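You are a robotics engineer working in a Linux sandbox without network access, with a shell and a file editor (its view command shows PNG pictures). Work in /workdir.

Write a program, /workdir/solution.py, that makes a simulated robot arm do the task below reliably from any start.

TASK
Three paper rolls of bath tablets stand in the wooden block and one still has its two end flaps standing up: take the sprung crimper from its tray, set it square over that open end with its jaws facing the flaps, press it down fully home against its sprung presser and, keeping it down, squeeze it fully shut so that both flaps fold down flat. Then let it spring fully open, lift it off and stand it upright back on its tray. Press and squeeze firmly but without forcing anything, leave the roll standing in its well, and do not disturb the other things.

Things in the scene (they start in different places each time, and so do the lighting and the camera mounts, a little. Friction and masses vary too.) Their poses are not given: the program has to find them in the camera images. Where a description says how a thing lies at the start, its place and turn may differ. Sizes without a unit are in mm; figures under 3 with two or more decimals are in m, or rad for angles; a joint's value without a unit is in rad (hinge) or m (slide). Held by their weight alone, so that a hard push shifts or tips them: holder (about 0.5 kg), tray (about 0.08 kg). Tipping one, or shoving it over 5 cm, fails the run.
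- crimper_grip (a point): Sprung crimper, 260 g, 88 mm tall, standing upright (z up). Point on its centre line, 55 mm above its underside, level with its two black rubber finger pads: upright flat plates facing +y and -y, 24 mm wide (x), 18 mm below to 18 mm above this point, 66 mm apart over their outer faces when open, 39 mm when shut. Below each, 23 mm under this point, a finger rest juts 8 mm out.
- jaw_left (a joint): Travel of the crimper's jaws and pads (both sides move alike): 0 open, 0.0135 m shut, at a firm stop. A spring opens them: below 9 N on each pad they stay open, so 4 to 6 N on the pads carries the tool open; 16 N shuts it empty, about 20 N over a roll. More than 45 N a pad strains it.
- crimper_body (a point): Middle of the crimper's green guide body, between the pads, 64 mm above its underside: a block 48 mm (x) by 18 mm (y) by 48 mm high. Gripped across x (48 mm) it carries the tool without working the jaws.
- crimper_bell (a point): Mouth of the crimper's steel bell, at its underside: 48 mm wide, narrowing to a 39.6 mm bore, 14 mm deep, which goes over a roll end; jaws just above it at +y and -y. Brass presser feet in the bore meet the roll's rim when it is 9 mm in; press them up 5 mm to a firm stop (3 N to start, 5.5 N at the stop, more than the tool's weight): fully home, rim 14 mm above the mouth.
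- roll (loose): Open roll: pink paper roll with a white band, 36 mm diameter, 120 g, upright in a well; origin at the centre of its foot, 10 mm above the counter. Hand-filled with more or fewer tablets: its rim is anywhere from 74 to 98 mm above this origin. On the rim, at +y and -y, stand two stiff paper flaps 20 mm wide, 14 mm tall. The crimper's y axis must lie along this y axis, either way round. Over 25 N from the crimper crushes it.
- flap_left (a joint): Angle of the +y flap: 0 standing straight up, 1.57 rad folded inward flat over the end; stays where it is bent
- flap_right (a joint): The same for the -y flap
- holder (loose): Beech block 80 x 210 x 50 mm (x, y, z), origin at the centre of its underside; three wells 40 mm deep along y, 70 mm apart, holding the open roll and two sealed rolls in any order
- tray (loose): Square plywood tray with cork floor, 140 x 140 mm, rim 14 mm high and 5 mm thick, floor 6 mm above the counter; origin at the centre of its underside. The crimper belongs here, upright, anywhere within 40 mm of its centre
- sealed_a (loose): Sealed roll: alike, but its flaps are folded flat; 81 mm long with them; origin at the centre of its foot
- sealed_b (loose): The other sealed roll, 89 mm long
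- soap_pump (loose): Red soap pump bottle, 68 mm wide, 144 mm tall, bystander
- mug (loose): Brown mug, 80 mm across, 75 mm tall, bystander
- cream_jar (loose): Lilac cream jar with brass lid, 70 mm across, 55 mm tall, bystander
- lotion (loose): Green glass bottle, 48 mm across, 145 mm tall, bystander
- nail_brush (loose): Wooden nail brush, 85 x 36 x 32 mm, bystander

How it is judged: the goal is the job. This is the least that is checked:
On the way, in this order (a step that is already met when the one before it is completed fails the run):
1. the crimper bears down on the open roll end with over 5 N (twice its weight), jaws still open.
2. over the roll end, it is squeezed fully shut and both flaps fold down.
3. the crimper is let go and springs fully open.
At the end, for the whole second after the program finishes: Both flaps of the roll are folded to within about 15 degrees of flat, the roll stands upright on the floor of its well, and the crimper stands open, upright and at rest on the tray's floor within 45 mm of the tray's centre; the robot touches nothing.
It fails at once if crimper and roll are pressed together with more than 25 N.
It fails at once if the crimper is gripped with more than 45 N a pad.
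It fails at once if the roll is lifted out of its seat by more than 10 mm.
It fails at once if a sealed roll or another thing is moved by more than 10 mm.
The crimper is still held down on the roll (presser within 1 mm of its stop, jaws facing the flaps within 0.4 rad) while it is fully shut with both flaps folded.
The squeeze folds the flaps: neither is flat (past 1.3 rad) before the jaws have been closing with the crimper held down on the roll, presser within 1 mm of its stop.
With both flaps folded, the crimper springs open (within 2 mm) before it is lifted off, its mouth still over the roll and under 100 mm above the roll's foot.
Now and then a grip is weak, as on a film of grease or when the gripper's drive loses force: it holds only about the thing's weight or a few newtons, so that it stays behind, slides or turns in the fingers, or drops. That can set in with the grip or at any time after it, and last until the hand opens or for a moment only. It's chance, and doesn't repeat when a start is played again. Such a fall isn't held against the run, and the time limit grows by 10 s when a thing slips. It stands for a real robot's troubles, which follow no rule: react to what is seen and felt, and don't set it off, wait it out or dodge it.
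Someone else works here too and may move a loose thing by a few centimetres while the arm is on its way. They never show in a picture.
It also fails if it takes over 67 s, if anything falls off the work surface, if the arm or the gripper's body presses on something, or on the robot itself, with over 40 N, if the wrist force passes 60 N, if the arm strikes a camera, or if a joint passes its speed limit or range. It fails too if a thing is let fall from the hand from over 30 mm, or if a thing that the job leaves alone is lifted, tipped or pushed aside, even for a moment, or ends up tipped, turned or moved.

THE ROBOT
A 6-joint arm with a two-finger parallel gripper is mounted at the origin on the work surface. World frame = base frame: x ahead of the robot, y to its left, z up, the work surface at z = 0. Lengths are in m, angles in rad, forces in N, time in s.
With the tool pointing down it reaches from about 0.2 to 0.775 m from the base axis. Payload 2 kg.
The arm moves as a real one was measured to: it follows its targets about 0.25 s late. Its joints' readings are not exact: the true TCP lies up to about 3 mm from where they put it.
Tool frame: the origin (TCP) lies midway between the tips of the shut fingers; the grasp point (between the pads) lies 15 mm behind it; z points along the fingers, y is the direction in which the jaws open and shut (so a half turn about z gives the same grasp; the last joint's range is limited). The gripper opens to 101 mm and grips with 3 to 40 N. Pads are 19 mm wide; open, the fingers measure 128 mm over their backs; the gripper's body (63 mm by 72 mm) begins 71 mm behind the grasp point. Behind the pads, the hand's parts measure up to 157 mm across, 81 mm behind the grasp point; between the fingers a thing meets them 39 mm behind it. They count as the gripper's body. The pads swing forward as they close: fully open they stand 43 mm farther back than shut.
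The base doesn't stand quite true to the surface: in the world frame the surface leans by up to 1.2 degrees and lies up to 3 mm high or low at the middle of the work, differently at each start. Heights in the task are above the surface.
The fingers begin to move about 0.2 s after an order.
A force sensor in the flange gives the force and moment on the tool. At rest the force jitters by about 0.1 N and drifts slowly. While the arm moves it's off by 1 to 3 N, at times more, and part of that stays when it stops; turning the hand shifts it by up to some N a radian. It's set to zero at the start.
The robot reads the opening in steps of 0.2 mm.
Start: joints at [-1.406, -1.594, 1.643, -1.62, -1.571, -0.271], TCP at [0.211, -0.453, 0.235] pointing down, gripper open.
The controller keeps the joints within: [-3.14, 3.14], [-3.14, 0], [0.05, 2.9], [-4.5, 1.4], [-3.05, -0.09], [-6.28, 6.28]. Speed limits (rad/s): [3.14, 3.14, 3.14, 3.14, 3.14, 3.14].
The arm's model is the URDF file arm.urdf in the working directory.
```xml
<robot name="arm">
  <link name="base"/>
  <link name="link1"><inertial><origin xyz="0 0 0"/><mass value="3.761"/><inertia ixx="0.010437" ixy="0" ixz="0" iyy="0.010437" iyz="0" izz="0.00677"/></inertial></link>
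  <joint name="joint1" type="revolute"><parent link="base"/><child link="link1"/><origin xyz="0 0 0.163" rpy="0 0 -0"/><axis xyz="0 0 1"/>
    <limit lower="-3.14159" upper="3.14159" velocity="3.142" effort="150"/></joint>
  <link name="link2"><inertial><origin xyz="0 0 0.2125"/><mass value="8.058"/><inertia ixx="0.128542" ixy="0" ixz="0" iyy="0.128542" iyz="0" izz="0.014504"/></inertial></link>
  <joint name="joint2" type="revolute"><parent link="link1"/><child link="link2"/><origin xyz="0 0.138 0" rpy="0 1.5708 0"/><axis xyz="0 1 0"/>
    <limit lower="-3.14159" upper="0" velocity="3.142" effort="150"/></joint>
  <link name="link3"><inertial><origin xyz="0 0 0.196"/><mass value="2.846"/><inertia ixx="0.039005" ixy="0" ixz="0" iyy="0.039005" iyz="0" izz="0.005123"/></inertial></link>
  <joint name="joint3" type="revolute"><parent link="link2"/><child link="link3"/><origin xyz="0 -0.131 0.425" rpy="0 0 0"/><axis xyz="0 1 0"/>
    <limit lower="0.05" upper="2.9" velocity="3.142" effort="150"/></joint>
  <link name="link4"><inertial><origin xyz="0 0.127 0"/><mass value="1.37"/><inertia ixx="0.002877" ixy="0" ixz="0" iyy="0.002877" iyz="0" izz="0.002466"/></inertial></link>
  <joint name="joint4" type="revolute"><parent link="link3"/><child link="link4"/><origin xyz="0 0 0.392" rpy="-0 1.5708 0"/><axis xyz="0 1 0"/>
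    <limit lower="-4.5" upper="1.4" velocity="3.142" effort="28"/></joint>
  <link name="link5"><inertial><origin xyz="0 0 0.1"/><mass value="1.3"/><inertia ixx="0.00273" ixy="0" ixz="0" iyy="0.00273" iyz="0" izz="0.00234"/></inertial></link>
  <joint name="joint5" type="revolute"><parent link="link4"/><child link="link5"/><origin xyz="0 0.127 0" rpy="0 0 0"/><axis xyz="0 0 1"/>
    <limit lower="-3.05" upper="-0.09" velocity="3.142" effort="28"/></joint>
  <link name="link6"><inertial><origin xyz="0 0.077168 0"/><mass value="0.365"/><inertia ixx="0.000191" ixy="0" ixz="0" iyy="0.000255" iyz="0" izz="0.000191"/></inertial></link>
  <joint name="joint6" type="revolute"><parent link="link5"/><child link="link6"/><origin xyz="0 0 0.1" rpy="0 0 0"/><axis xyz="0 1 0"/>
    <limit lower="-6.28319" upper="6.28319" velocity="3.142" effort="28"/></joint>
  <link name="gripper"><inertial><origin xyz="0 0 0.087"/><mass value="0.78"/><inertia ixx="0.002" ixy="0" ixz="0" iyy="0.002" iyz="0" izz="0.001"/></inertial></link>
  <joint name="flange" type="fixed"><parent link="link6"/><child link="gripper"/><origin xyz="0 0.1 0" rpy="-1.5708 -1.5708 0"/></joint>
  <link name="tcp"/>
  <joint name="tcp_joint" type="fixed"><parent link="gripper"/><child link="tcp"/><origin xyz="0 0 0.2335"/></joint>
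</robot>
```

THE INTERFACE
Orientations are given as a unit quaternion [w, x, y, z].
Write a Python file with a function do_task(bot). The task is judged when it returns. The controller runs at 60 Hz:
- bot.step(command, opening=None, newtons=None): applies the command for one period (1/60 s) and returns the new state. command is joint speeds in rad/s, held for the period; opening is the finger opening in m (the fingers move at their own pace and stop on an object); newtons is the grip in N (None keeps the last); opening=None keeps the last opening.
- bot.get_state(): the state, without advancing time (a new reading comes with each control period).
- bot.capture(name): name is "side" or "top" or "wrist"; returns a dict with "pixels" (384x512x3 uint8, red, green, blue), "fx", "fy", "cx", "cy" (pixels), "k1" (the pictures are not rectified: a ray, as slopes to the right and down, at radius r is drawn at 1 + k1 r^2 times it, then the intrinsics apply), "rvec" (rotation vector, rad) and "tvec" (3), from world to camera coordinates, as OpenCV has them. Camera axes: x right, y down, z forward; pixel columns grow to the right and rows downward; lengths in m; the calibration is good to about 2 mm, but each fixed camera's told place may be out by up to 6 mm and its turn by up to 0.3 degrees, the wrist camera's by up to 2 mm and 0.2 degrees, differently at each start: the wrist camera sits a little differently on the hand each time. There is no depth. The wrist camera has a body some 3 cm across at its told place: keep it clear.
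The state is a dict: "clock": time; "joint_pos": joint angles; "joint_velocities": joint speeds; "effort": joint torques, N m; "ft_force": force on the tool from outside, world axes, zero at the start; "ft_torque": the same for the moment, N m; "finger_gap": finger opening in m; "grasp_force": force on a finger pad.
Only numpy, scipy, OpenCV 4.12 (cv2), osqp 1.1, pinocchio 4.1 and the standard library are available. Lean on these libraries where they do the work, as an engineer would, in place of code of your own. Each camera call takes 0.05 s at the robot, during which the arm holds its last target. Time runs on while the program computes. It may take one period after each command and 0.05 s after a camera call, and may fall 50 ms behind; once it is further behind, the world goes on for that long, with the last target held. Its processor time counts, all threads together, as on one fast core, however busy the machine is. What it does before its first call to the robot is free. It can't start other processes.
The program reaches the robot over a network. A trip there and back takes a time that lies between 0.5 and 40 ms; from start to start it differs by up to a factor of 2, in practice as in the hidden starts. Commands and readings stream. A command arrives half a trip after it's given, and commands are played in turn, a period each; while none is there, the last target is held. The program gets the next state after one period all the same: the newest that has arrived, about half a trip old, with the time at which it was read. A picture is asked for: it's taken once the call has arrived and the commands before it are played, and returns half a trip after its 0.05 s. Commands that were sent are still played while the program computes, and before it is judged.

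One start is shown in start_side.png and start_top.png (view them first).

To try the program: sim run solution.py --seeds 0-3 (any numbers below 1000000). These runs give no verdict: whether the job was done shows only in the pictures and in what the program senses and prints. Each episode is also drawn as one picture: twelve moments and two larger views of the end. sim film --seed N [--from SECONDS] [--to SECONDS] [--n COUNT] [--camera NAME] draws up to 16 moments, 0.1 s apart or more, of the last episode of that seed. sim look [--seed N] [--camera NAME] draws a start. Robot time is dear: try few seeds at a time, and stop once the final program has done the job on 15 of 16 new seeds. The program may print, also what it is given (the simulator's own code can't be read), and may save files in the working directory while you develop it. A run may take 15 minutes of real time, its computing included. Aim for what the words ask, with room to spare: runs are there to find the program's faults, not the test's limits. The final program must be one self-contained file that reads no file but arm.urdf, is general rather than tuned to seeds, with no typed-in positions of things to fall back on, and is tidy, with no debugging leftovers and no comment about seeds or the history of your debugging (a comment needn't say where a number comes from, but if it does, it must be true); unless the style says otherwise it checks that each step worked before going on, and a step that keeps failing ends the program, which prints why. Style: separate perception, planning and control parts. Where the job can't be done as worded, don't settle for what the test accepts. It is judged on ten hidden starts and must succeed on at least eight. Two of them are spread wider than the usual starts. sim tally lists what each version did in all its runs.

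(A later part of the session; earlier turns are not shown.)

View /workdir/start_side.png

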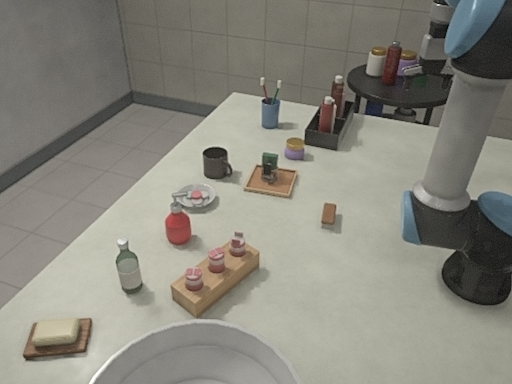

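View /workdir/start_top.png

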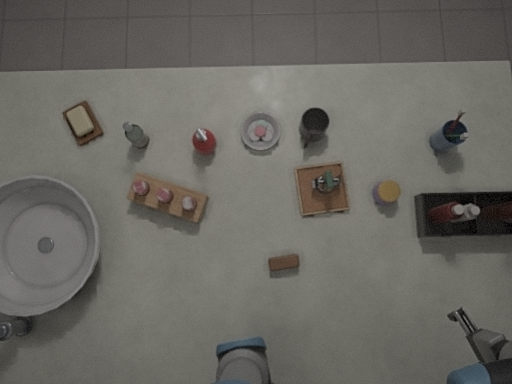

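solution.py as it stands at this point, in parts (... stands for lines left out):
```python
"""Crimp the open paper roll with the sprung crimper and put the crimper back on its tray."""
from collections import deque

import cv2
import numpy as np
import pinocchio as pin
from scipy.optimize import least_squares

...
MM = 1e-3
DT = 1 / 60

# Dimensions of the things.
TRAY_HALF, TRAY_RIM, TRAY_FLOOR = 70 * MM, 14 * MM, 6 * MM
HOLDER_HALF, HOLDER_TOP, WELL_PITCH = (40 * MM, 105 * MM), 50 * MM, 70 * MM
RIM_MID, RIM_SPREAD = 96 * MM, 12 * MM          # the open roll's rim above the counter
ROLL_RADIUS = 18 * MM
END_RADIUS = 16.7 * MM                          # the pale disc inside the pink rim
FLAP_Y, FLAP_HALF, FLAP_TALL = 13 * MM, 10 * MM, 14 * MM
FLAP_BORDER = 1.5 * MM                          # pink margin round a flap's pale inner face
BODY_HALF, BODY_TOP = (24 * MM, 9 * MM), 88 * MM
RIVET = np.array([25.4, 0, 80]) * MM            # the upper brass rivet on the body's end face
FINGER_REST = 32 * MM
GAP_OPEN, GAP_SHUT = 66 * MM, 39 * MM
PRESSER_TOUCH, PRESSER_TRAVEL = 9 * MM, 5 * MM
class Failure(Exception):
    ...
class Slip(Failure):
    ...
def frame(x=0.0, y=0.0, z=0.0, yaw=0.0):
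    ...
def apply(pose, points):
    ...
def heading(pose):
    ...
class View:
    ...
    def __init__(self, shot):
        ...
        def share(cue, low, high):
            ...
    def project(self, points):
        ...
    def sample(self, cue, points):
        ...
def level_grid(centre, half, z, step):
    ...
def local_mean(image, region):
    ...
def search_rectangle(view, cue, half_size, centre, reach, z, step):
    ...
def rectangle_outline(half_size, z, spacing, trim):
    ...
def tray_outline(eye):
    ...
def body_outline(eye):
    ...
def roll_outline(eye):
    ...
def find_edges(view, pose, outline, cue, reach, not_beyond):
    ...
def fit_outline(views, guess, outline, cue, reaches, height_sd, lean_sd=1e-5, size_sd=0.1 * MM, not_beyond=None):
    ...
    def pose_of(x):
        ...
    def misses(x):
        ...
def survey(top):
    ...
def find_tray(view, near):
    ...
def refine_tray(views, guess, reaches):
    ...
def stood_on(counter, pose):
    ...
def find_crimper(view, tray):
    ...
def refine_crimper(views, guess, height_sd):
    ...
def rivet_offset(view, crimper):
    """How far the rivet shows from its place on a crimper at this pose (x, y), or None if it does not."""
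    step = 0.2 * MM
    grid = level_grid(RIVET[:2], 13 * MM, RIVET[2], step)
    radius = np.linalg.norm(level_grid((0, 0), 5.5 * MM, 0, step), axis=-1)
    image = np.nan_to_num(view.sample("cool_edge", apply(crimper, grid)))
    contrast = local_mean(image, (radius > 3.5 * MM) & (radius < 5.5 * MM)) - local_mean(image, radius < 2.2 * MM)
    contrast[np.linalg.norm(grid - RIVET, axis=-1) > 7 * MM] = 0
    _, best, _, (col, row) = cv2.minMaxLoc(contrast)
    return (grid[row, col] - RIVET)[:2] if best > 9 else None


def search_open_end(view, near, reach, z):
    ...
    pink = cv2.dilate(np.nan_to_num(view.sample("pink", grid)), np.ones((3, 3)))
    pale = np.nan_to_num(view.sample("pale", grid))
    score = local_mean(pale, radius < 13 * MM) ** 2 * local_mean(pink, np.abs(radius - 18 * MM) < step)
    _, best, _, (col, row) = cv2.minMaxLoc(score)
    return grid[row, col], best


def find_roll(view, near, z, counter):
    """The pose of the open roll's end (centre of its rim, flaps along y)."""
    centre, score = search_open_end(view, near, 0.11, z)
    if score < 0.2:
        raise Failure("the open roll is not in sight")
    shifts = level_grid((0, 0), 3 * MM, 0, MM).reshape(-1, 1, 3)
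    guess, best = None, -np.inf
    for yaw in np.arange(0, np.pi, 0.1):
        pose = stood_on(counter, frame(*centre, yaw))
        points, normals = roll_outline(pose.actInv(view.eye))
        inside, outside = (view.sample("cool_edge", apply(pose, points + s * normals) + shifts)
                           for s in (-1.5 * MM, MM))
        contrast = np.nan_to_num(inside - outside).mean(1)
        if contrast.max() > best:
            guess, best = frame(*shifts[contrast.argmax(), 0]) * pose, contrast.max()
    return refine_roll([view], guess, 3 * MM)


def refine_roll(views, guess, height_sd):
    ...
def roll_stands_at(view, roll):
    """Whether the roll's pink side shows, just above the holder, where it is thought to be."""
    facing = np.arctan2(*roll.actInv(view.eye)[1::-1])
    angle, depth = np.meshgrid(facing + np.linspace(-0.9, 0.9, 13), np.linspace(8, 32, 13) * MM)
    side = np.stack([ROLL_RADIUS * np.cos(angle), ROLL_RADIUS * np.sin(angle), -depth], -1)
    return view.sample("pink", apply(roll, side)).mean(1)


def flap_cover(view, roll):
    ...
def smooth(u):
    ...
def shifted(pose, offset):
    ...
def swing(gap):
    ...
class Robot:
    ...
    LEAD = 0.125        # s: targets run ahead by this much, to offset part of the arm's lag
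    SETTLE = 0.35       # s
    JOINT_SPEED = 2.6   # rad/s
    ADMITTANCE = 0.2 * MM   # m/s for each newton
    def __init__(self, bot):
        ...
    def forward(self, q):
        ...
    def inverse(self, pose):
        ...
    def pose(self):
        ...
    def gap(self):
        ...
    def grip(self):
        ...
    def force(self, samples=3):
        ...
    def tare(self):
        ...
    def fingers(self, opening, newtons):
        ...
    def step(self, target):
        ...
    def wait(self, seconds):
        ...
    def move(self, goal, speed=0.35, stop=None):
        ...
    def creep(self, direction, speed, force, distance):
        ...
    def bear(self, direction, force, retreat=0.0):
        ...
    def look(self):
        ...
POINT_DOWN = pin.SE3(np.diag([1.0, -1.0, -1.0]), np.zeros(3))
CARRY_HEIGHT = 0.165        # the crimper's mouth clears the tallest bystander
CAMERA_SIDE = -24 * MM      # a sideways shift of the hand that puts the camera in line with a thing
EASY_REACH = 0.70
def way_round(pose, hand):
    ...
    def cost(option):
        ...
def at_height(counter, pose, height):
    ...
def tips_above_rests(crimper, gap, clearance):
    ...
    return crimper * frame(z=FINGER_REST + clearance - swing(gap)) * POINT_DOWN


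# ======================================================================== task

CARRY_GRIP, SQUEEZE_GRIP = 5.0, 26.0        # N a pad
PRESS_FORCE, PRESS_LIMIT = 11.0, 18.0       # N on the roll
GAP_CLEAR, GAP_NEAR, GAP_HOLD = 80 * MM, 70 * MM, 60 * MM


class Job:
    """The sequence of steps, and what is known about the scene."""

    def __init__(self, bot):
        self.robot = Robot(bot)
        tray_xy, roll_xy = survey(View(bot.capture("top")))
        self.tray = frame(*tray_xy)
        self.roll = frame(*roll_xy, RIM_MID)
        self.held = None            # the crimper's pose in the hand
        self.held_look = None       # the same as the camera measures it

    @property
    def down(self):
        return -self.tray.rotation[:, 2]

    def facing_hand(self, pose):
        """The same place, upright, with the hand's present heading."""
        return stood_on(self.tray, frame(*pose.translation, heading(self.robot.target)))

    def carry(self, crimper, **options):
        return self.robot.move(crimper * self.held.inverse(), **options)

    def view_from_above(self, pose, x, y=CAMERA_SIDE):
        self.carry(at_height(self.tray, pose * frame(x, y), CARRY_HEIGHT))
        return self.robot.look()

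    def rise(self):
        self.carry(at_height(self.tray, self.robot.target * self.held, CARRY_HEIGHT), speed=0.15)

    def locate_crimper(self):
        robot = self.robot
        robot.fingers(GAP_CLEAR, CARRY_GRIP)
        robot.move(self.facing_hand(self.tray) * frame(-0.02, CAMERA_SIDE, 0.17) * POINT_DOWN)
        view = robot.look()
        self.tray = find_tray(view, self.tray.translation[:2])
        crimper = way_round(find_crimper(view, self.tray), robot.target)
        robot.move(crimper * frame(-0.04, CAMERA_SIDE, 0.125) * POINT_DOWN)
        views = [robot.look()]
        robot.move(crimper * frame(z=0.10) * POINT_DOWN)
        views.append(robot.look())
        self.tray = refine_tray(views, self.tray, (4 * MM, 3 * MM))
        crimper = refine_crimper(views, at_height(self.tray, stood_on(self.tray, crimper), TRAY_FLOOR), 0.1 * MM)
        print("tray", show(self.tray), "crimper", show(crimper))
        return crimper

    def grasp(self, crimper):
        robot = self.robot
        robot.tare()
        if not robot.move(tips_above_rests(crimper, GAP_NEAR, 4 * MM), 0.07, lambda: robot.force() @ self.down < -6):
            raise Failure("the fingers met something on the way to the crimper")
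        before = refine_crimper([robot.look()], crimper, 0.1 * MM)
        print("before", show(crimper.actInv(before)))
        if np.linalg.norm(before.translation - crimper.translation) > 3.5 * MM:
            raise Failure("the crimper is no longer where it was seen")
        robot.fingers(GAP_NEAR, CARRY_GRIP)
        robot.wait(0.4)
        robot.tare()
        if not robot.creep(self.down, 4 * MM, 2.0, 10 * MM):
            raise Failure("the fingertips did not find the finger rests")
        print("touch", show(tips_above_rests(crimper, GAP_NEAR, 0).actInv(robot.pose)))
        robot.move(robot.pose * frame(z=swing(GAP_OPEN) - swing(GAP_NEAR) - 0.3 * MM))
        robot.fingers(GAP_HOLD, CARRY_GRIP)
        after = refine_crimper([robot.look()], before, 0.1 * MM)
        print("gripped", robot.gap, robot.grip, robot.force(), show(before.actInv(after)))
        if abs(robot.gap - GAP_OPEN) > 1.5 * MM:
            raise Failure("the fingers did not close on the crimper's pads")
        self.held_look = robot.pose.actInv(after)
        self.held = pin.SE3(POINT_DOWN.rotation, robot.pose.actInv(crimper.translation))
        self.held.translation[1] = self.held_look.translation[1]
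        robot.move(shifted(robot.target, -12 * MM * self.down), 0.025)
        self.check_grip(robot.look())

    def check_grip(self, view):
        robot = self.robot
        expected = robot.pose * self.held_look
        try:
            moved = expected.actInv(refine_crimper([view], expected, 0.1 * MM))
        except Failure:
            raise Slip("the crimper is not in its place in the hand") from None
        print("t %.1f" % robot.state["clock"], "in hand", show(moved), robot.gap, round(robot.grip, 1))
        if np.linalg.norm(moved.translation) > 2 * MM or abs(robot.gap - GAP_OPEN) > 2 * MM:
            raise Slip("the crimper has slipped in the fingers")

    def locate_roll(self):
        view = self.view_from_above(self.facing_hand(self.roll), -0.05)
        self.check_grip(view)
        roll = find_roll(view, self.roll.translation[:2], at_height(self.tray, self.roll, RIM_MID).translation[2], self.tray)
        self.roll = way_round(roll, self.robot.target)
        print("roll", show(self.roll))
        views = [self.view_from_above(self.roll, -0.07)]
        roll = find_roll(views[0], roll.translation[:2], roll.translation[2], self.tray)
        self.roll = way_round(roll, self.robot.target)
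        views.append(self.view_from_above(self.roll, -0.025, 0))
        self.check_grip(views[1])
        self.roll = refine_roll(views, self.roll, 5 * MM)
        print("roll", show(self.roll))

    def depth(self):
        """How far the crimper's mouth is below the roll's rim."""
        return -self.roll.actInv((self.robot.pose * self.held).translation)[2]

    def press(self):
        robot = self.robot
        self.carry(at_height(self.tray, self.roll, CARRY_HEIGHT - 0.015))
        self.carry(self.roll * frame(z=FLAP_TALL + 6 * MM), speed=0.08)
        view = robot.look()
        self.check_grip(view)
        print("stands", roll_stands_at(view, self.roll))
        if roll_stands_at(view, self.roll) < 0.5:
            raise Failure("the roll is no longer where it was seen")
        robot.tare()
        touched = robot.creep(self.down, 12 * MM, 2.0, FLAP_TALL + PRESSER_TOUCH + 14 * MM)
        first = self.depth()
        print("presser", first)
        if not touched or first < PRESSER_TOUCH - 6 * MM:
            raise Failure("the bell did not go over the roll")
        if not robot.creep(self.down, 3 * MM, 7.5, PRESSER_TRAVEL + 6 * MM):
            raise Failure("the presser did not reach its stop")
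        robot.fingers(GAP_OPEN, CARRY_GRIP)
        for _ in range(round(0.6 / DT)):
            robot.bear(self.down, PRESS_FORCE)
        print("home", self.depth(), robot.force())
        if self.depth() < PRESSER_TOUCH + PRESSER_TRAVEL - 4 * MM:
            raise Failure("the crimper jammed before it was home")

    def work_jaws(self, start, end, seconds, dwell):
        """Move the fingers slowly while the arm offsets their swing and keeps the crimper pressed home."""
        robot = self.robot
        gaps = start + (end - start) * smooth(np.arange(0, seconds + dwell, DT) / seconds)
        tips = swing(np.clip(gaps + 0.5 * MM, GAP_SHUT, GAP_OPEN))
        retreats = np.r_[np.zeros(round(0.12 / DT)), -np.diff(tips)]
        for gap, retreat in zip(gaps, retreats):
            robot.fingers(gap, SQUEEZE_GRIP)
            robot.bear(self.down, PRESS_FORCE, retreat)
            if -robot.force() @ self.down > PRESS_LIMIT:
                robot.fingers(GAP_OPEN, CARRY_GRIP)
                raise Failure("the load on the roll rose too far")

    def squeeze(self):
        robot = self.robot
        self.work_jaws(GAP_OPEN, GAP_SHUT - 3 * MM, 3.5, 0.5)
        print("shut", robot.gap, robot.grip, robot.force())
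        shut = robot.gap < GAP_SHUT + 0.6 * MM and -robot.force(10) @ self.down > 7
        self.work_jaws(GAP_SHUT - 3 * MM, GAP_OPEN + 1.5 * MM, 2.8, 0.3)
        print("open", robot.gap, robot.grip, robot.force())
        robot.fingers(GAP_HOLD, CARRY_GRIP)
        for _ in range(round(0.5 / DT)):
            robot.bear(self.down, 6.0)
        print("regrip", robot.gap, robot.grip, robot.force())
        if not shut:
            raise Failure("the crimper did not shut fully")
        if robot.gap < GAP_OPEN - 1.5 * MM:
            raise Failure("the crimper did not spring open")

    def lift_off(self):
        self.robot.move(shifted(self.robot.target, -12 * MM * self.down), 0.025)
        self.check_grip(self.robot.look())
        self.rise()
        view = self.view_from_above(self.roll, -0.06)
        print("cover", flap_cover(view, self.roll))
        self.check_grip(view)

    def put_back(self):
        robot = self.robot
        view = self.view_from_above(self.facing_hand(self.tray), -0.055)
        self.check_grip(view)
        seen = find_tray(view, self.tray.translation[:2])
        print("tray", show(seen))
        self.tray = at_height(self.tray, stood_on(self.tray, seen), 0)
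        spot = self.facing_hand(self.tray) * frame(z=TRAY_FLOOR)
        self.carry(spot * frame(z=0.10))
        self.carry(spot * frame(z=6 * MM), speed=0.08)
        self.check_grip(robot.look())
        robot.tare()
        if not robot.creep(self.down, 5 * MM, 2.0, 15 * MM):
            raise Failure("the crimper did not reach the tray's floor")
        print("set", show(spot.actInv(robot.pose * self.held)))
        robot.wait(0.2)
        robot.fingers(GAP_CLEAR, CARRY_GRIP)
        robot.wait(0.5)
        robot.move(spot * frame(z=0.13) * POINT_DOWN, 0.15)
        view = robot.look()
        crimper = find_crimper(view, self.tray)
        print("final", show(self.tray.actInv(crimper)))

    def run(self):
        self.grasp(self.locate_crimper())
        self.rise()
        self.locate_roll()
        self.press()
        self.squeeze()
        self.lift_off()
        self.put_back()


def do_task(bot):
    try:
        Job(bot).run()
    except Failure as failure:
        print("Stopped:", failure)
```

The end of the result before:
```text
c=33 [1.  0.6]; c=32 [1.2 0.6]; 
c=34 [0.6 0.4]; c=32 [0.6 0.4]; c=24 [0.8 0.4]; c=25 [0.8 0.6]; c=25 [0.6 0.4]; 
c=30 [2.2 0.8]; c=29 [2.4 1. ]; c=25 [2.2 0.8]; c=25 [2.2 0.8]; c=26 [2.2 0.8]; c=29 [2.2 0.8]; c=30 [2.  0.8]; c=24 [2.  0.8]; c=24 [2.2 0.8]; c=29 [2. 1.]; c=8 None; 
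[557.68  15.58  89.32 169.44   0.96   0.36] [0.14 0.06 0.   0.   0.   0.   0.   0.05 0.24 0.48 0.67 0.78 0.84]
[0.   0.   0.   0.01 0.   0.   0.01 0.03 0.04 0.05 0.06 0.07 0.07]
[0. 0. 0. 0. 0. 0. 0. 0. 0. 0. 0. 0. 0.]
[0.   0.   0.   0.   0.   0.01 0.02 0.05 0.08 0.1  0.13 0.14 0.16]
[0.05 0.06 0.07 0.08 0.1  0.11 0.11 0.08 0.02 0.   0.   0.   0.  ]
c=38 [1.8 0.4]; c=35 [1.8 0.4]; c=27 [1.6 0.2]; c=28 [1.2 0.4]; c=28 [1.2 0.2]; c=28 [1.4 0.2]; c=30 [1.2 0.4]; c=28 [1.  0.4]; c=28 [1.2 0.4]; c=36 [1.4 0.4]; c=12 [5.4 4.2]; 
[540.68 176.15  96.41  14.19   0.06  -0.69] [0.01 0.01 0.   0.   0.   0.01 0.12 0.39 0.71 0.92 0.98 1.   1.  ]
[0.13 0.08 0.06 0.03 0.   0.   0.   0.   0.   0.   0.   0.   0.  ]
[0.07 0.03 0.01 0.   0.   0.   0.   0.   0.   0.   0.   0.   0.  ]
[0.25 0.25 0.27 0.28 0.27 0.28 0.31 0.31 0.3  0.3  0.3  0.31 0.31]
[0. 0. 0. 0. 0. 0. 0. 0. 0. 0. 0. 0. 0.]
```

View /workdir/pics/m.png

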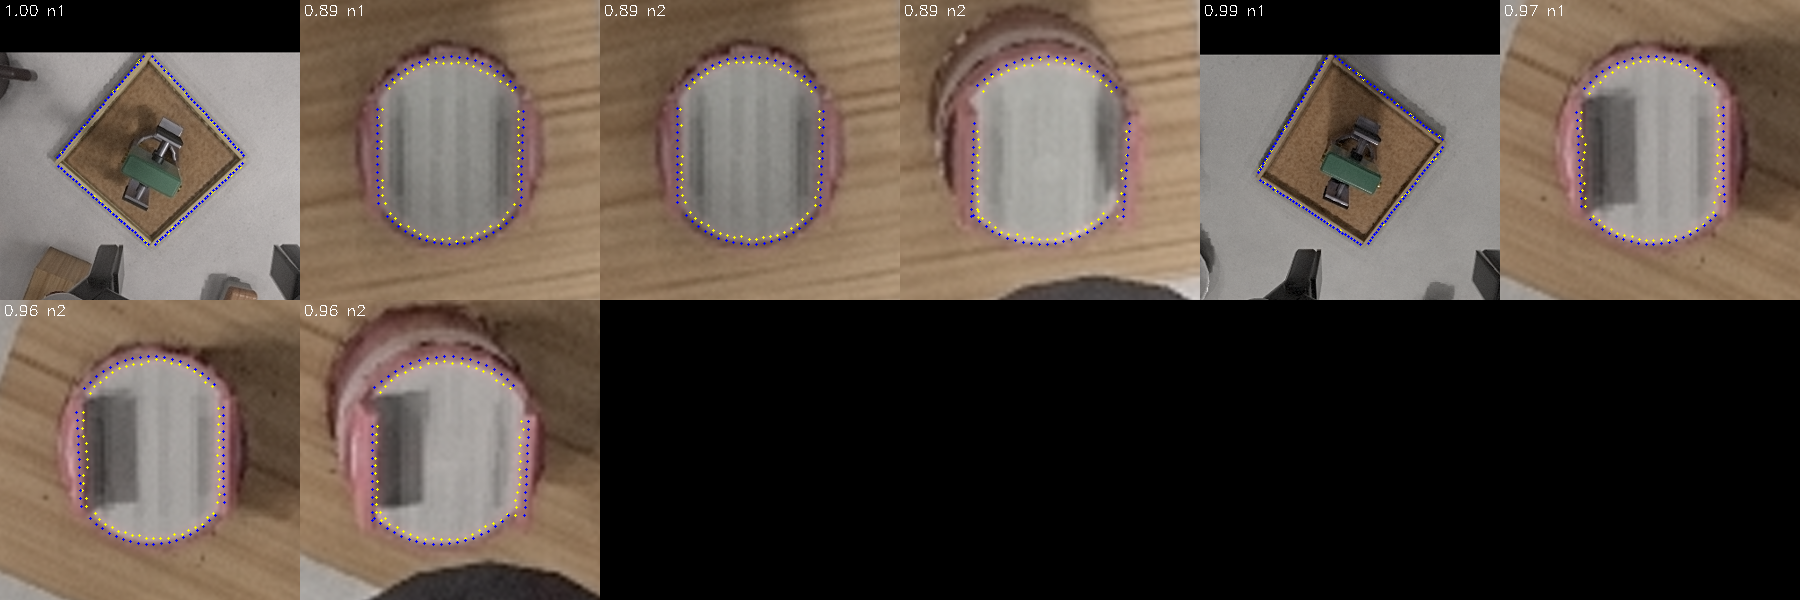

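```bash
cd /workdir; python - <<'E'
s=open('dev/part_perc.py').read()
s=s.replace("np.linspace(8, 32, 13) * MM","np.linspace(27, 32, 4) * MM").replace('apply(roll, side)).mean(1)','apply(roll, side)).mean() > 0.35').replace("best > 9 else","best > 14 else")
s=s.replace("END_RADIUS = 16.7 * MM ","END_RADIUS = 16 * MM   ").replace("= 13 * MM, 10 * MM, 14 * MM","= 12.5 * MM, 10 * MM, 14 * MM")
open('dev/part_perc.py','w').write(s)
c=open('dev/part_ctl.py').read()
c=c[:c.index("class Job:")]+'''class Job:
    """The steps of the job. Each checks its own outcome and returns the step to take next."""

    def __init__(self, bot):
        self.robot = Robot(bot)
        tray_xy, roll_xy = survey(View(bot.capture("top")))
        self.tray = frame(*tray_xy)
        self.roll = frame(*roll_xy, RIM_MID)
        self.held = None        # the crimper's pose in the hand
        self.rivet = None       # where its rivet showed when it was gripped
        self.squeezed = self.folded = False

    def run(self):
        remedies = {self.fetch: self.let_go, self.approach: self.back_off, self.crimp: self.regrip_on_roll,
                    self.lift_off: self.regrip_on_roll, self.regrip_on_roll: self.let_go,
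                    self.inspect: self.back_off, self.put_back: self.back_off, self.confirm: self.let_go}
        failures = Counter()
        step = self.fetch
        while step:
            print("t %.1f" % self.robot.state["clock"], step.__name__)
            try:
                step = step()
            except Failure as failure:
                failures[step] += 1
                if failures[step] == ATTEMPTS or step not in remedies:
                    raise
                print(f"{step.__name__}: {failure}; trying again")
                step = remedies[step]

    # ---- helpers

    @property
    def down(self):
        return -self.tray.rotation[:, 2]

    def load(self, samples=3):
        """The upward push on the hand since the last tare."""
        return -self.robot.force(samples) @ self.down

    def depth(self):
        """How far the crimper's mouth is below the roll's rim."""
        return -self.roll.actInv((self.robot.pose * self.held).translation)[2]

    def facing_hand(self, pose):
        """The same place, upright, with the hand's present heading."""
        return stood_on(self.tray, frame(*pose.translation, heading(self.robot.target)))

    def carry(self, crimper, **options):
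        return self.robot.move(crimper * self.held.inverse(), **options)

    def lift(self, distance, speed):
        self.robot.move(shifted(self.robot.target, -distance * self.down), speed)

    def rise(self):
        self.carry(at_height(self.tray, self.robot.target * self.held, CARRY_HEIGHT), speed=0.15)

    def view_from_above(self, pose, x, y=CAMERA_SIDE):
        self.carry(at_height(self.tray, pose * frame(x, y), CARRY_HEIGHT))
        return self.look_and_check_grip()

    def look_and_check_grip(self):
        robot = self.robot
        view = robot.look()
        if robot.gap < GAP_OPEN - 3 * MM:
            raise Slip("the crimper has left the fingers")
        rivet = rivet_offset(view, robot.pose * self.held)
        print("   t %.1f" % robot.state["clock"], None if rivet is None else (rivet - self.rivet) * 1e3, robot.gap, round(robot.grip, 1))
        if rivet is None or np.linalg.norm(rivet - self.rivet) > 1.3 * MM:
            raise Slip("the crimper has slipped in the fingers")
        return view

    def locate_crimper(self):
        robot = self.robot
        robot.fingers(GAP_CLEAR, CARRY_GRIP)
        robot.move(self.facing_hand(self.tray) * frame(-0.02, CAMERA_SIDE, 0.17) * POINT_DOWN)
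        view = robot.look()
        self.tray = find_tray(view, self.tray.translation[:2])
        crimper = way_round(find_crimper(view, self.tray), robot.target)
        robot.move(crimper * frame(-0.04, CAMERA_SIDE, 0.125) * POINT_DOWN)
        views = [robot.look()]
        robot.move(crimper * frame(z=0.10) * POINT_DOWN)
        views.append(robot.look())
        self.tray = refine_tray(views, self.tray, (4 * MM, 3 * MM))
        crimper = refine_crimper(views, at_height(self.tray, stood_on(self.tray, crimper), TRAY_FLOOR), 0.1 * MM)
        print("tray", show(self.tray), "crimper", show(crimper))
        return crimper

    def close_on(self, crimper):
        """Feel for the finger rests with the fingertips, then take the crimper lightly by its pads."""
        robot = self.robot
        robot.tare()
        if not robot.move(tips_above_rests(crimper, GAP_NEAR, 3 * MM), 0.07, stop=lambda: self.load() > 6):
            raise Failure("the fingers met something on the way to the crimper")
        rivet = rivet_offset(robot.look(), crimper)
        print("before", None if rivet is None else rivet * 1e3)
        if rivet is None or np.linalg.norm(rivet) > 4 * MM:
            raise Failure("the crimper is not where it was expected")
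        robot.fingers(GAP_NEAR, CARRY_GRIP)
        robot.wait(0.4)
        robot.tare()
        if not robot.creep(self.down, 4 * MM, 2.0, 12 * MM):
            raise Failure("the fingertips did not find the finger rests")
        print("touch", show(tips_above_rests(crimper, GAP_NEAR, 0).actInv(robot.pose)))
        robot.move(shifted(robot.pose, (swing(GAP_OPEN) - swing(GAP_NEAR) - 0.3 * MM) * self.down))
        robot.fingers(GAP_HOLD, CARRY_GRIP)
        view = robot.look()
        print("gripped", robot.gap, robot.grip, robot.force())
        if abs(robot.gap - GAP_OPEN) > 1.5 * MM:
            raise Failure("the fingers did not close on the crimper's pads")
        return view

    def locate_roll(self):
        view = self.view_from_above(self.facing_hand(self.roll), -0.05)
        near = at_height(self.tray, self.roll, RIM_MID).translation
        self.roll = way_round(find_roll(view, near, self.tray), self.robot.target)
        print("roll", show(self.roll))
        views = [self.view_from_above(self.roll, -0.07)]
        self.roll = way_round(find_roll(views[0], self.roll.translation, self.tray), self.robot.target)
        views.append(self.view_from_above(self.roll, -0.025, 0))
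        self.roll = refine_roll(views, self.roll, 5 * MM)
        print("roll", show(self.roll))

    def work_jaws(self, start, end, seconds, dwell):
        """Move the fingers slowly while the arm offsets their swing and keeps the crimper pressed home."""
        robot = self.robot
        gaps = start + (end - start) * smooth(np.arange(0, seconds + dwell, DT) / seconds)
        tips = swing(np.clip(gaps + 0.5 * MM, GAP_SHUT, GAP_OPEN))
        retreats = np.r_[np.zeros(round(0.12 / DT)), -np.diff(tips)]
        due = np.r_[np.full(round(0.25 / DT), start), gaps].clip(GAP_SHUT)
        for gap, retreat, due_gap in zip(gaps, retreats, due):
            robot.fingers(gap, SQUEEZE_GRIP)
            robot.bear(self.down, PRESS_FORCE, retreat)
            if self.load() > PRESS_LIMIT:
                raise Failure("the load on the roll rose too far")
            if robot.gap > due_gap + 2.5 * MM:
                raise Slip("the fingers gave way to the crimper's spring")

    # ---- steps

    def fetch(self):
        robot = self.robot
        crimper = self.locate_crimper()
        view = self.close_on(crimper)
        self.held = pin.SE3(POINT_DOWN.rotation, robot.pose.actInv(crimper.translation))
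        rivet = rivet_offset(view, robot.pose * self.held)
        if rivet is None:
            raise Failure("the crimper does not show in the hand")
        # The pads draw the crimper to their middle; along x it stays where it stood.
        self.held = self.held * frame(y=rivet[1])
        self.rivet = rivet * [1, 0]
        print("held", show(self.held), rivet * 1e3)
        self.lift(12 * MM, 0.025)
        self.look_and_check_grip()
        return self.put_back if self.folded else self.approach

    def approach(self):
        """Carry the crimper to the open roll and lower it until the presser meets the rim."""
        robot = self.robot
        self.squeezed = False
        self.rise()
        self.locate_roll()
        self.carry(at_height(self.tray, self.roll, CARRY_HEIGHT - 0.015))
        self.carry(self.roll * frame(z=FLAP_TALL + 6 * MM), speed=0.08)
        if not roll_stands_at(self.look_and_check_grip(), self.roll):
            raise Failure("the roll is no longer where it was seen")
        robot.tare()
        touched = robot.creep(self.down, 12 * MM, 2.0, FLAP_TALL + PRESSER_TOUCH + 14 * MM)
        print("presser", self.depth())
        if not touched or self.depth() < PRESSER_TOUCH - 5 * MM:
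            raise Failure("the bell did not go over the roll")
        return self.crimp

    def crimp(self):
        """Press the crimper home, squeeze it shut and let it spring open."""
        robot = self.robot
        if not robot.creep(self.down, 3 * MM, 7.5, PRESSER_TRAVEL + 6 * MM):
            raise Failure("the presser did not reach its stop")
        # A new force acts at once but a new opening late, so the opening goes first.
        robot.fingers(GAP_OPEN, CARRY_GRIP)
        for _ in range(round(0.6 / DT)):
            robot.bear(self.down, PRESS_FORCE)
        print("home", self.depth(), robot.force())
        if self.depth() < PRESSER_TOUCH + PRESSER_TRAVEL - 4 * MM:
            raise Failure("the crimper jammed before it was home")
        self.work_jaws(GAP_OPEN, GAP_SHUT - 3 * MM, 3.5, 0.5)
        print("shut", robot.gap, robot.grip, robot.force())
        self.squeezed = robot.gap < GAP_SHUT and self.load(10) > 7
        self.work_jaws(GAP_SHUT - 3 * MM, GAP_OPEN + 1.5 * MM, 2.8, 0.3)
        print("open", robot.gap, robot.grip, robot.force())
        if not self.squeezed:
            raise Failure("the crimper did not shut fully while held down")
        return self.lift_off

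    def lift_off(self):
        robot = self.robot
        robot.fingers(GAP_HOLD, CARRY_GRIP)
        self.lift(3 * MM, 0.01)
        robot.wait(0.3)
        print("regrip", robot.gap, robot.grip, robot.force())
        if robot.gap < GAP_OPEN - 2 * MM:
            raise Failure("the crimper did not spring open")
        self.lift(12 * MM, 0.025)
        self.look_and_check_grip()
        return self.inspect

    def inspect(self):
        self.rise()
        cover = flap_cover(self.view_from_above(self.roll, -0.06), self.roll)
        print("cover", cover)
        self.folded = min(cover) > 0.6
        if not self.folded:
            raise Failure("the flaps do not both lie flat")
        return self.put_back

    def put_back(self):
        robot = self.robot
        self.rise()
        self.carry(at_height(self.tray, self.facing_hand(self.tray) * frame(-0.055, CAMERA_SIDE), CARRY_HEIGHT))
        seen = find_tray(robot.look(), self.tray.translation[:2])
        print("tray", show(seen))
        self.tray = at_height(self.tray, stood_on(self.tray, seen), 0)
        spot = self.facing_hand(self.tray) * frame(z=TRAY_FLOOR)
        self.carry(spot * frame(z=0.10))
        try:
            self.look_and_check_grip()
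            margin = 6 * MM
        except Slip:
            margin = 35 * MM
        if robot.gap < GAP_OPEN - 3 * MM:
            raise Slip("the crimper has left the fingers")
        self.carry(spot * frame(z=margin), speed=0.08)
        robot.wait(robot.SETTLE)
        robot.tare()
        if not robot.creep(self.down, max(5 * MM, margin / 3), 2.0, margin + 8 * MM):
            raise Failure("the crimper did not reach the tray's floor")
        print("set", show(spot.actInv(robot.pose * self.held)))
        robot.wait(0.2)
        self.let_go()
        return self.confirm if self.folded else self.fetch

    def confirm(self):
        crimper = self.tray.actInv(find_crimper(self.robot.look(), self.tray))
        print("final", show(crimper))
        if np.linalg.norm(crimper.translation[:2]) > 40 * MM:
            raise Failure("the crimper stands too near the tray's rim")

    # ---- remedies

    def let_go(self):
        robot = self.robot
        robot.fingers(GAP_CLEAR, CARRY_GRIP)
        robot.wait(0.5)
        self.held = None
        self.lift(max(0.14 - self.tray.actInv(robot.target.translation)[2], 0.09), 0.15)
        return self.fetch

    def back_off(self):
        robot = self.robot
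        try:
            self.look_and_check_grip()
        except Slip:
            return self.let_go if robot.gap < GAP_OPEN - 3 * MM else self.put_back
        return self.put_back if self.folded else self.approach

    def regrip_on_roll(self):
        """Leave the crimper standing on the roll for a moment and take a fresh grip of it."""
        robot = self.robot
        robot.fingers(GAP_CLEAR, CARRY_GRIP)
        robot.wait(0.7)
        robot.tare()
        self.close_on(self.roll * frame(z=-PRESSER_TOUCH))
        robot.force_zero -= CRIMPER_WEIGHT * -self.down
        return self.lift_off if self.squeezed else self.crimp


def do_task(bot):
    try:
        Job(bot).run()
    except Failure as failure:
        print("Stopped:", failure)
'''
c=c.replace("GAP_CLEAR, GAP_NEAR, GAP_HOLD = 80 * MM, 70 * MM, 60 * MM\n","GAP_CLEAR, GAP_NEAR, GAP_HOLD = 80 * MM, 70 * MM, 60 * MM\nCRIMPER_WEIGHT = 2.55\nATTEMPTS = 4\n")
open('dev/part_ctl.py','w').write(c)
s=open('dev/part_perc.py').read()
s=s.replace("import deque","import Counter, deque").replace("def find_roll(view, near, z, counter)","def find_roll(view, near, counter)").replace("search_open_end(view, near, 0.11, z)","search_open_end(view, near[:2], 0.11, near[2])")
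open('dev/part_perc.py','w').write(s)
E
cat dev/part_perc.py dev/part_ctl.py > solution.py; cat solution.py dev/wrap.py > dev/try.py; sim run dev/try.py --seeds 6-11
```

```text
seed 6: ran (38.77 s, 1.13 s of it while the program computed)
  peaks (forces smoothed over 0.04 s; joint_speed as a share of its limit): {'wrist_N': 12.68, 'joint_speed': 0.66}
  printed:
    t 0.0 fetch
    tray [ 592.7 -343.7    1.6   84.3    0.8   -0.4] crimper [ 579.4 -328.2    7.8  -72.2    0.8   -0.4]
    before [0.6 0.2]
    touch [ 0.1 -0.   0.  -0.   0.  -0. ]
    gripped 0.065702 6.549466699361801 [-0.05  0.5   1.93]
    held [-0.1  0.5 19.   0.   0.   0. ] [ 0.8 -0.4]
       t 8.8 [0. 0.] 0.065702 7.1
    t 8.8 approach
       t 11.4 [-0.4 -0.2] 0.065702 7.2
    roll [ 559.3   56.1  104.  -138.7    0.8   -0.4]
       t 12.9 [-0.2  0.2] 0.065702 7.2
       t 13.8 [-0.2  0.2] 0.065702 7.2
    roll [ 559.6   55.7  110.3 -141.4    0.8   -0.4]
       t 14.8 [-0.2  0.2] 0.065702 7.2
    presser 0.010705887122699468
    t 17.6 crimp
    home 0.016124456116400634 [-0.82  0.58  8.42]
    shut 0.038037999999999995 21.990883850085083 [-1.9   0.51 11.76]
    open 0.06743099999999999 2.6379301786073484 [-0.52  0.11  7.18]
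    t 26.7 lift_off
    regrip 0.065702 5.599722595070489 [-0.44  0.28  4.34]
       t 28.1 [-0.2  0. ] 0.065702 8.6
    t 28.1 inspect
       t 29.5 [-0.2  0. ] 0.065702 8.6
    cover [np.float32(1.0), np.float32(1.0)]
    t 29.5 put_back
    tray [ 592.9 -343.2    1.6   84.3    0.8   -0.3]
       t 32.5 [0. 0.] 0.065702 8.6
    set [ 0.  -0.1 -0.1  0.  -0.   0. ]
    t 36.9 confirm
    final [ -0.3   0.9   6.2 -45.6  -0.    0. ]
    log 1503
seed 7: ran (38.92 s, 1.27 s of it while the program computed)
  peaks (forces smoothed over 0.04 s; joint_speed as a share of its limit): {'wrist_N': 11.87, 'joint_speed': 0.69}
  printed:
    t 0.0 fetch
    tray [ 462.3 -241.1   -4.3   77.5   -0.3   -1.3] crimper [ 465.1 -241.9    1.6  -76.9   -0.3   -1.3]
    before [0.8 0. ]
    touch [ 0.  -0.  -0.9 -0.   0.  -0. ]
    gripped 0.065702 6.435817927122116 [0.49 0.31 2.32]
    held [-0.2 -0.8 19.9  0.   0.   0. ] [0.8 1. ]
       t 8.4 [0. 0.] 0.065702 7.2
    t 8.4 approach
       t 11.1 [-0.2  0. ] 0.065702 7.3
    roll [601.7 136.1  99.4  -4.9  -0.3  -1.3]
       t 12.7 [0. 0.] 0.065702 7.3
       t 13.5 [0. 0.] 0.065702 7.3
    roll [601.2 137.6  91.4  -4.6  -0.3  -1.3]
       t 14.8 [0. 0.] 0.065702 7.3
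    presser 0.010795603741930237
    t 17.6 crimp
    home 0.01628974286121905 [-0.92 -0.42  7.84]
    shut 0.037791 22.048469305809704 [-1.56 -0.57 11.43]
    open 0.06743099999999999 2.077980593938946 [-0.43  0.21  6.9 ]
    t 26.7 lift_off
    regrip 0.065702 7.176551509801357 [ 0.21 -0.49  4.77]
       t 28.2 [-0.2  0. ] 0.065702 7.9
    t 28.2 inspect
       t 29.6 [0. 0.] 0.065702 7.9
    cover [np.float32(1.0), np.float32(1.0)]
    t 29.6 put_back
    tray [ 461.2 -241.    -4.7   77.6   -0.3   -0.6]
       t 32.6 [-0.2  0. ] 0.065702 7.9
    set [-0.1  0.1 -0.2 -0.   0.  -0. ]
    t 37.0 confirm
    final [  0.8  -0.5   6.2 -81.4  -0.   -0. ]
    log 4335
seed 8: ran (38.12 s, 0.95 s of it while the program computed)
  peaks (forces smoothed over 0.04 s; joint_speed as a share of its limit): {'wrist_N': 12.17, 'joint_speed': 0.65}
  printed:
    t 0.0 fetch
    tray [ 470.5 -140.3    0.6   13.1    0.6    0.2] crimper [ 482.9 -140.8    6.3    5.8    0.6    0.2]
    before [0.4 0.4]
    touch [ 0.  -0.  -0.3 -0.   0.   0. ]
    gripped 0.065702 6.680077537894249 [-0.42  0.37  2.43]
    held [-0.2 -1.1 19.3  0.   0.   0. ] [0.6 1. ]
       t 9.2 [0. 0.] 0.065702 7.3
    t 9.2 approach
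       t 11.6 [0.2 0. ] 0.065702 7.3
    roll [542.3 153.1  93.7 -14.5   0.6   0.2]
       t 12.4 [ 0.2 -0.4] 0.065702 7.3
       t 13.3 [ 0.  -0.4] 0.065702 7.3
    roll [542.8 153.1  96.1 -16.    0.6   0.2]
       t 14.5 [-0.2 -0.4] 0.065702 7.3
    presser 0.009382480507691856
    t 17.1 crimp
    home 0.014907667579297809 [-1.28 -0.03  7.81]
    shut 0.037791 22.311226825841004 [-2.32 -0.17 11.66]
    open 0.06743099999999999 2.276056553109811 [-0.92 -0.1   7.17]
    t 26.2 lift_off
    regrip 0.065702 6.746872723670094 [-0.22  0.08  4.33]
       t 27.7 [-0.4 -0.2] 0.065702 8.3
    t 27.7 inspect
       t 29.1 [-0.2 -0.4] 0.065702 8.3
    cover [np.float32(1.0), np.float32(1.0)]
    t 29.1 put_back
    tray [ 470.4 -140.3   -0.3   13.1    0.6    0.1]
       t 31.8 [-0.4 -0.4] 0.065702 8.3
    set [-0.2  0.  -0.3  0.   0.  -0. ]
    t 36.3 confirm
    final [ -0.1  -0.8   5.9 150.5  -0.    0. ]
    log 7060
seed 9: ran (38.88 s, 1.22 s of it while the program computed)
  peaks (forces smoothed over 0.04 s; joint_speed as a share of its limit): {'wrist_N': 13.29, 'joint_speed': 0.69}
  printed:
    t 0.0 fetch
    tray [ 578.8 -224.1    0.7   12.7    0.8    0.2] crimper [ 582.2 -210.7    6.4 -143.2    0.8    0.2]
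    before [0.  0.4]
    touch [-0.  -0.1 -0.5  0.  -0.  -0. ]
    gripped 0.065702 6.355969458818436 [-0.63  0.25  2.11]
    held [ 0.1  0.7 19.6  0.   0.   0. ] [ 0.  -0.4]
       t 9.6 [0.2 0.2] 0.065702 7.2
    t 9.6 approach
       t 12.2 [-0.2  0. ] 0.065702 7.2
    roll [ 423.8   99.    99.3 -178.8    0.8    0.2]
       t 13.2 [-0.2  0.2] 0.065702 7.2
       t 14.0 [-0.2  0. ] 0.065702 7.2
    roll [ 423.9   98.9  103.3 -178.6    0.8    0.2]
       t 15.2 [-0.2  0. ] 0.065702 7.2
    presser 0.00988360309553354
    t 17.8 crimp
    home 0.015408847342775667 [-0.76 -0.35  7.52]
    shut 0.037791 22.201543625851627 [-1.85  0.03 11.3 ]
    open 0.06743099999999999 2.275234214903321 [-0.89  0.43  6.67]
    t 26.9 lift_off
    regrip 0.065702 7.629737394454423 [-0.4  -0.19  4.48]
       t 28.3 [0. 0.] 0.065702 7.9
    t 28.3 inspect
       t 29.7 [0. 0.] 0.065702 7.9
    cover [np.float32(1.0), np.float32(1.0)]
    t 29.7 put_back
    tray [ 579.  -223.6    0.9   12.8    0.5    0.1]
       t 32.6 [0. 0.] 0.065702 7.9
    set [ 0.1 -0.  -0.3 -0.  -0.   0. ]
    t 37.0 confirm
    final [ -0.7   0.7   5.7 -11.4   0.   -0. ]
    log 1262
seed 10: ran (37.88 s, 0.31 s of it while the program computed)
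  peaks (forces smoothed over 0.04 s; joint_speed as a share of its limit): {'wrist_N': 12.35, 'joint_speed': 0.67}
  printed:
    t 0.0 fetch
    tray [ 597.5 -191.    -1.9   74.     1.3   -0.4] crimper [ 594.9 -201.5    3.9    3.3    1.3   -0.4]
    before [ 0.4 -0.4]
    touch [ 0.1  0.  -2.3  0.   0.   0. ]
    gripped 0.065702 6.214524284005165 [ 0.03 -0.15  2.53]
    held [-0.2 -1.6 21.4  0.   0.   0. ] [0.8 1.4]
       t 8.2 [0. 0.] 0.065702 7.2
    t 8.2 approach
       t 11.0 [0. 0.] 0.065702 7.3
    roll [543.8 294.5  97.2  22.7   1.3  -0.4]
       t 11.8 [0. 0.] 0.065702 7.3
       t 12.6 [0. 0.] 0.065702 7.3
    roll [543.6 293.9  98.3  23.8   1.3  -0.4]
       t 13.8 [0. 0.] 0.065702 7.3
    presser 0.010318043403451905
    t 16.5 crimp
    home 0.015889168863995988 [-0.76 -0.59  7.19]
    shut 0.038037999999999995 21.692836419388186 [-1.61 -1.38 11.69]
    open 0.06743099999999999 2.5343016206170432 [-0.3  -0.39  7.1 ]
    t 25.7 lift_off
    regrip 0.065949 5.500257556705037 [ 0.34 -0.11  4.05]
       t 27.1 [-0.4 -0.2] 0.065702 8.8
    t 27.1 inspect
       t 28.5 [-0.2  0. ] 0.065702 8.8
    cover [np.float32(1.0), np.float32(1.0)]
    t 28.5 put_back
    tray [ 597.  -191.5   -1.5   74.     0.4   -0.3]
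       t 31.7 [-0.4 -0.2] 0.065702 8.8
    set [-0.1  0.1 -0.3 -0.   0.  -0. ]
    t 36.1 confirm
    final [  0.7   0.5   5.9 -50.1  -0.    0. ]
    log 1420
seed 11: ran (36.78 s, 0.4 s of it while the program computed)
  peaks (forces smoothed over 0.04 s; joint_speed as a share of its limit): {'wrist_N': 12.84, 'joint_speed': 0.64}
  printed:
    t 0.0 fetch
    tray [ 386.8 -288.3   -3.8   68.4    0.     0.4] crimper [ 393.2 -283.9    2.1    4.1    0.     0.4]
    before [0.4 0. ]
    touch [ 0.  -0.  -1.5 -0.   0.  -0. ]
    gripped 0.065702 6.479818224906921 [0.01 0.34 1.57]
    held [-0.1  0.2 20.5  0.   0.   0. ] [ 0.4 -0.4]
       t 8.0 [0. 0.] 0.065702 7.1
    t 8.0 approach
       t 10.3 [ 0.2 -0.2] 0.065702 7.1
    roll [514.6 -54.4  92.   16.8   0.    0.4]
       t 11.0 [0.2 0. ] 0.065702 7.1
       t 11.9 [ 0.2 -0.2] 0.065702 7.1
    roll [514.8 -54.8  89.4  17.9   0.    0.4]
       t 13.1 [0.2 0. ] 0.065702 7.1
    presser 0.010554939356875336
    t 15.9 crimp
    home 0.01601984650447796 [-0.98  0.39  8.47]
    shut 0.037791 21.758160465413 [-1.93  0.9  11.52]
    open 0.06743099999999999 2.106876093384926 [-0.53 -0.67  6.41]
    t 25.0 lift_off
    regrip 0.065702 7.365835664750193 [-0.46 -0.15  4.45]
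       t 26.4 [0. 0.] 0.065702 7.8
    t 26.4 inspect
       t 27.8 [0. 0.] 0.065702 7.8
    cover [np.float32(1.0), np.float32(1.0)]
    t 27.8 put_back
    tray [ 387.3 -288.9   -3.8   68.4   -0.     0.1]
       t 30.5 [0. 0.] 0.065702 7.8
    set [-0.1  0.1 -0.3  0.   0.  -0. ]
    t 34.9 confirm
    final [  0.1  -0.4   5.9 -51.   -0.    0. ]
    log 5032
seed 6 drawn, picture: /workdir/pics/film_16_6.png
seed 7 drawn, picture: /workdir/pics/film_16_7.png
seed 8 drawn, picture: /workdir/pics/film_16_8.png
seed 9 drawn, picture: /workdir/pics/film_16_9.png
seed 10 drawn, picture: /workdir/pics/film_16_10.png
seed 11 drawn, picture: /workdir/pics/film_16_11.png
6 run
```

View /workdir/pics/film_16_7.png

```bash
cd /workdir; cat > dev/scan.py <<'E'
import sys,pickle,glob; sys.path.insert(0,'.'); import solution as S; from solution import *
np.set_printoptions(precision=1,suppress=True,linewidth=200)
for key in sys.argv[1:]:
    log,shots=pickle.load(open(f'data/r_{key}.pkl','rb'))
    t=np.array([l[0]['clock'] for l in log]); g=np.array([l[0]['grasp_force'] for l in log]); f=np.array([l[0]['ft_force'] for l in log])
    print(key,[x*1e3 for x in survey(View(shots[0][2]))[:2]]); print('  ',np.array([g[(t>a)&(t<=a+1)].min() for a in range(7,int(t[-1]))]))
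E
python dev/scan.py 1503 4335 7060 1262 1420 5032 9185 2110
```

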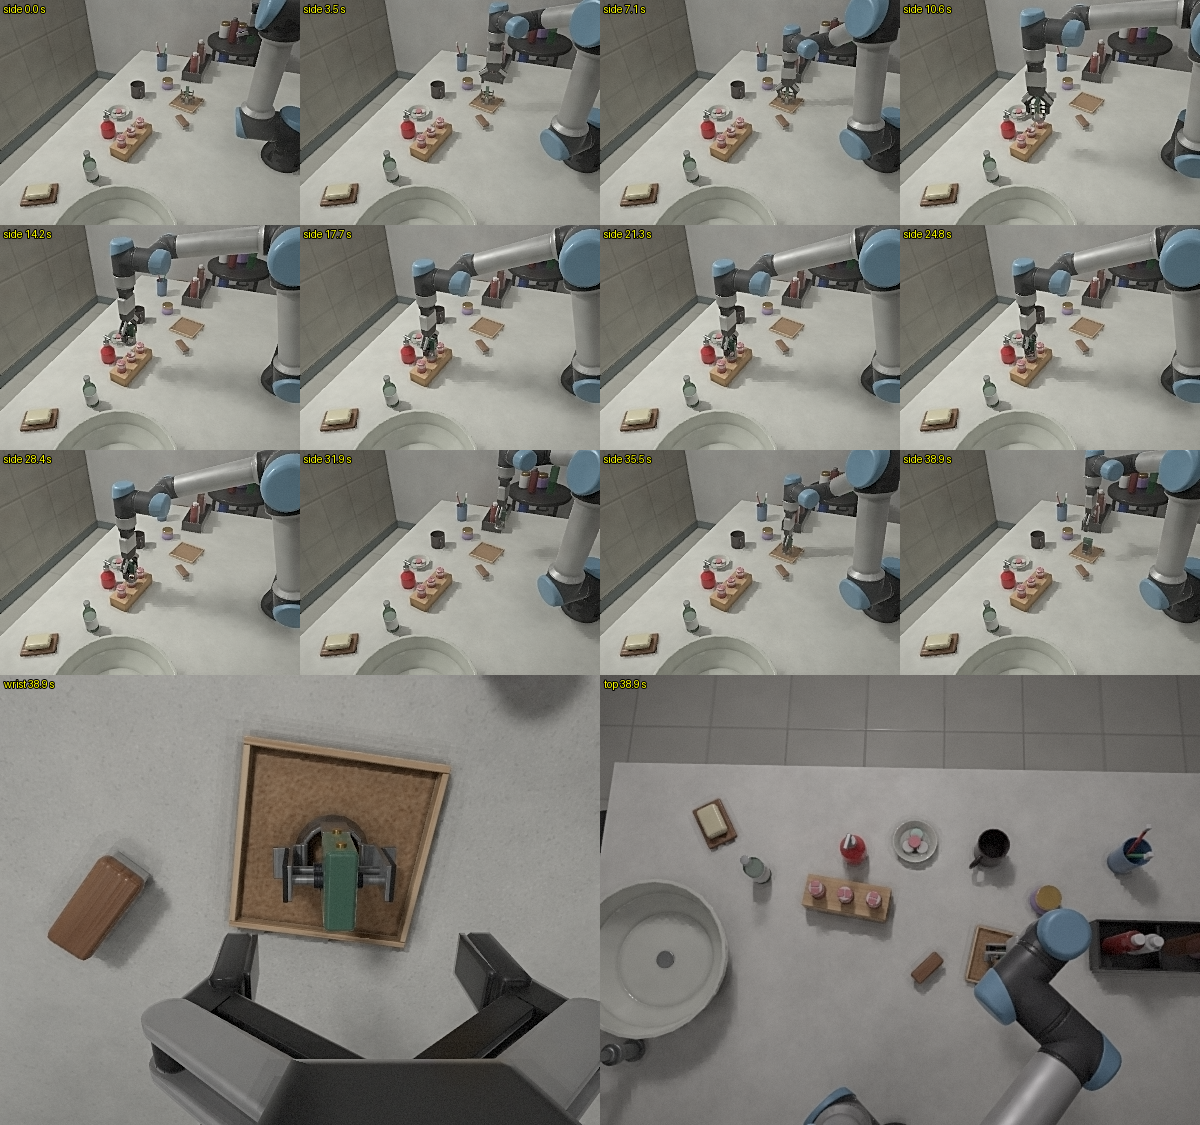

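```text
1503 [array([ 596., -348.]), array([560.,  54.])]
   [ 0.   6.1  7.1  7.2  7.1  7.2  7.1  7.1  7.2  7.2  7.2  8.   1.2  3.8 12.4 15.3 21.7 14.8 11.1  1.6  5.4  8.5  8.6  8.6  8.5  8.5  8.5  8.6  0.   0. ]
4335 [array([ 458., -246.]), array([596., 132.])]
   [ 0.   7.2  7.3  7.3  7.3  7.3  7.2  7.2  7.3  7.3  7.3  8.2  1.5  3.5 10.6 15.5 21.8 15.5 11.9  1.3  6.9  7.8  7.9  7.9  7.9  7.8  7.8  7.9  0.   0. ]
7060 [array([ 470., -144.]), array([542., 144.])]
   [ 0.   0.   7.2  7.3  7.3  7.3  7.3  7.3  7.3  7.3  7.3  1.2  2.6 10.  15.4 16.7 17.  13.6  1.5  1.3  6.4  8.2  8.3  8.3  8.2  8.2  8.2  8.3  0. ]
1262 [array([ 584., -222.]), array([429.6,  95.7])]
   [ 0.   0.   7.   7.2  7.2  7.2  7.2  7.2  7.2  7.2  7.2  8.1  1.1  3.5 11.  15.8 21.3 15.7 11.7  1.6  1.3  7.8  7.9  7.9  7.9  7.8  7.9  7.9  0.   0. ]
1420 [array([ 596., -192.]), array([546.4, 291.2])]
   [ 0.   7.2  7.3  7.3  7.3  7.3  7.3  7.3  7.3  7.3  8.   1.2  3.9 12.4 15.5 21.3 14.8 11.5  1.5  5.4  8.7  8.8  8.8  8.8  8.7  8.8  8.8  8.8  0. ]
5032 [array([ 380., -288.]), array([506., -52.])]
   [ 0.1  7.1  7.1  7.1  7.1  7.1  7.1  7.1  7.1  8.   1.4  3.5 10.  14.7 17.9 16.  12.5  1.7  1.6  7.7  7.8  7.8  7.8  7.7  7.7  7.8  0.   0. ]
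9185 [array([ 530., -168.]), array([554.,  14.])]
   [ 0.   5.7  7.1  7.2  7.2  7.2  7.2  7.2  7.2  7.2  7.9  1.5  3.8 12.1 15.5 21.5 15.1 11.7  1.6  3.1  8.5  8.6  8.6  8.5  8.6  8.6  0.   0. ]
2110 [array([ 614., -234.]), array([540.4, 177.2])]
   [ 0.   7.2  7.2  7.3  7.3  7.3  7.2  7.3  7.3  7.3  7.9  2.2  4.1 12.4 15.9 22.  15.4 10.9  1.6  3.2  8.4  8.5  8.5  8.5  8.5  8.5  8.5  0. ]
```

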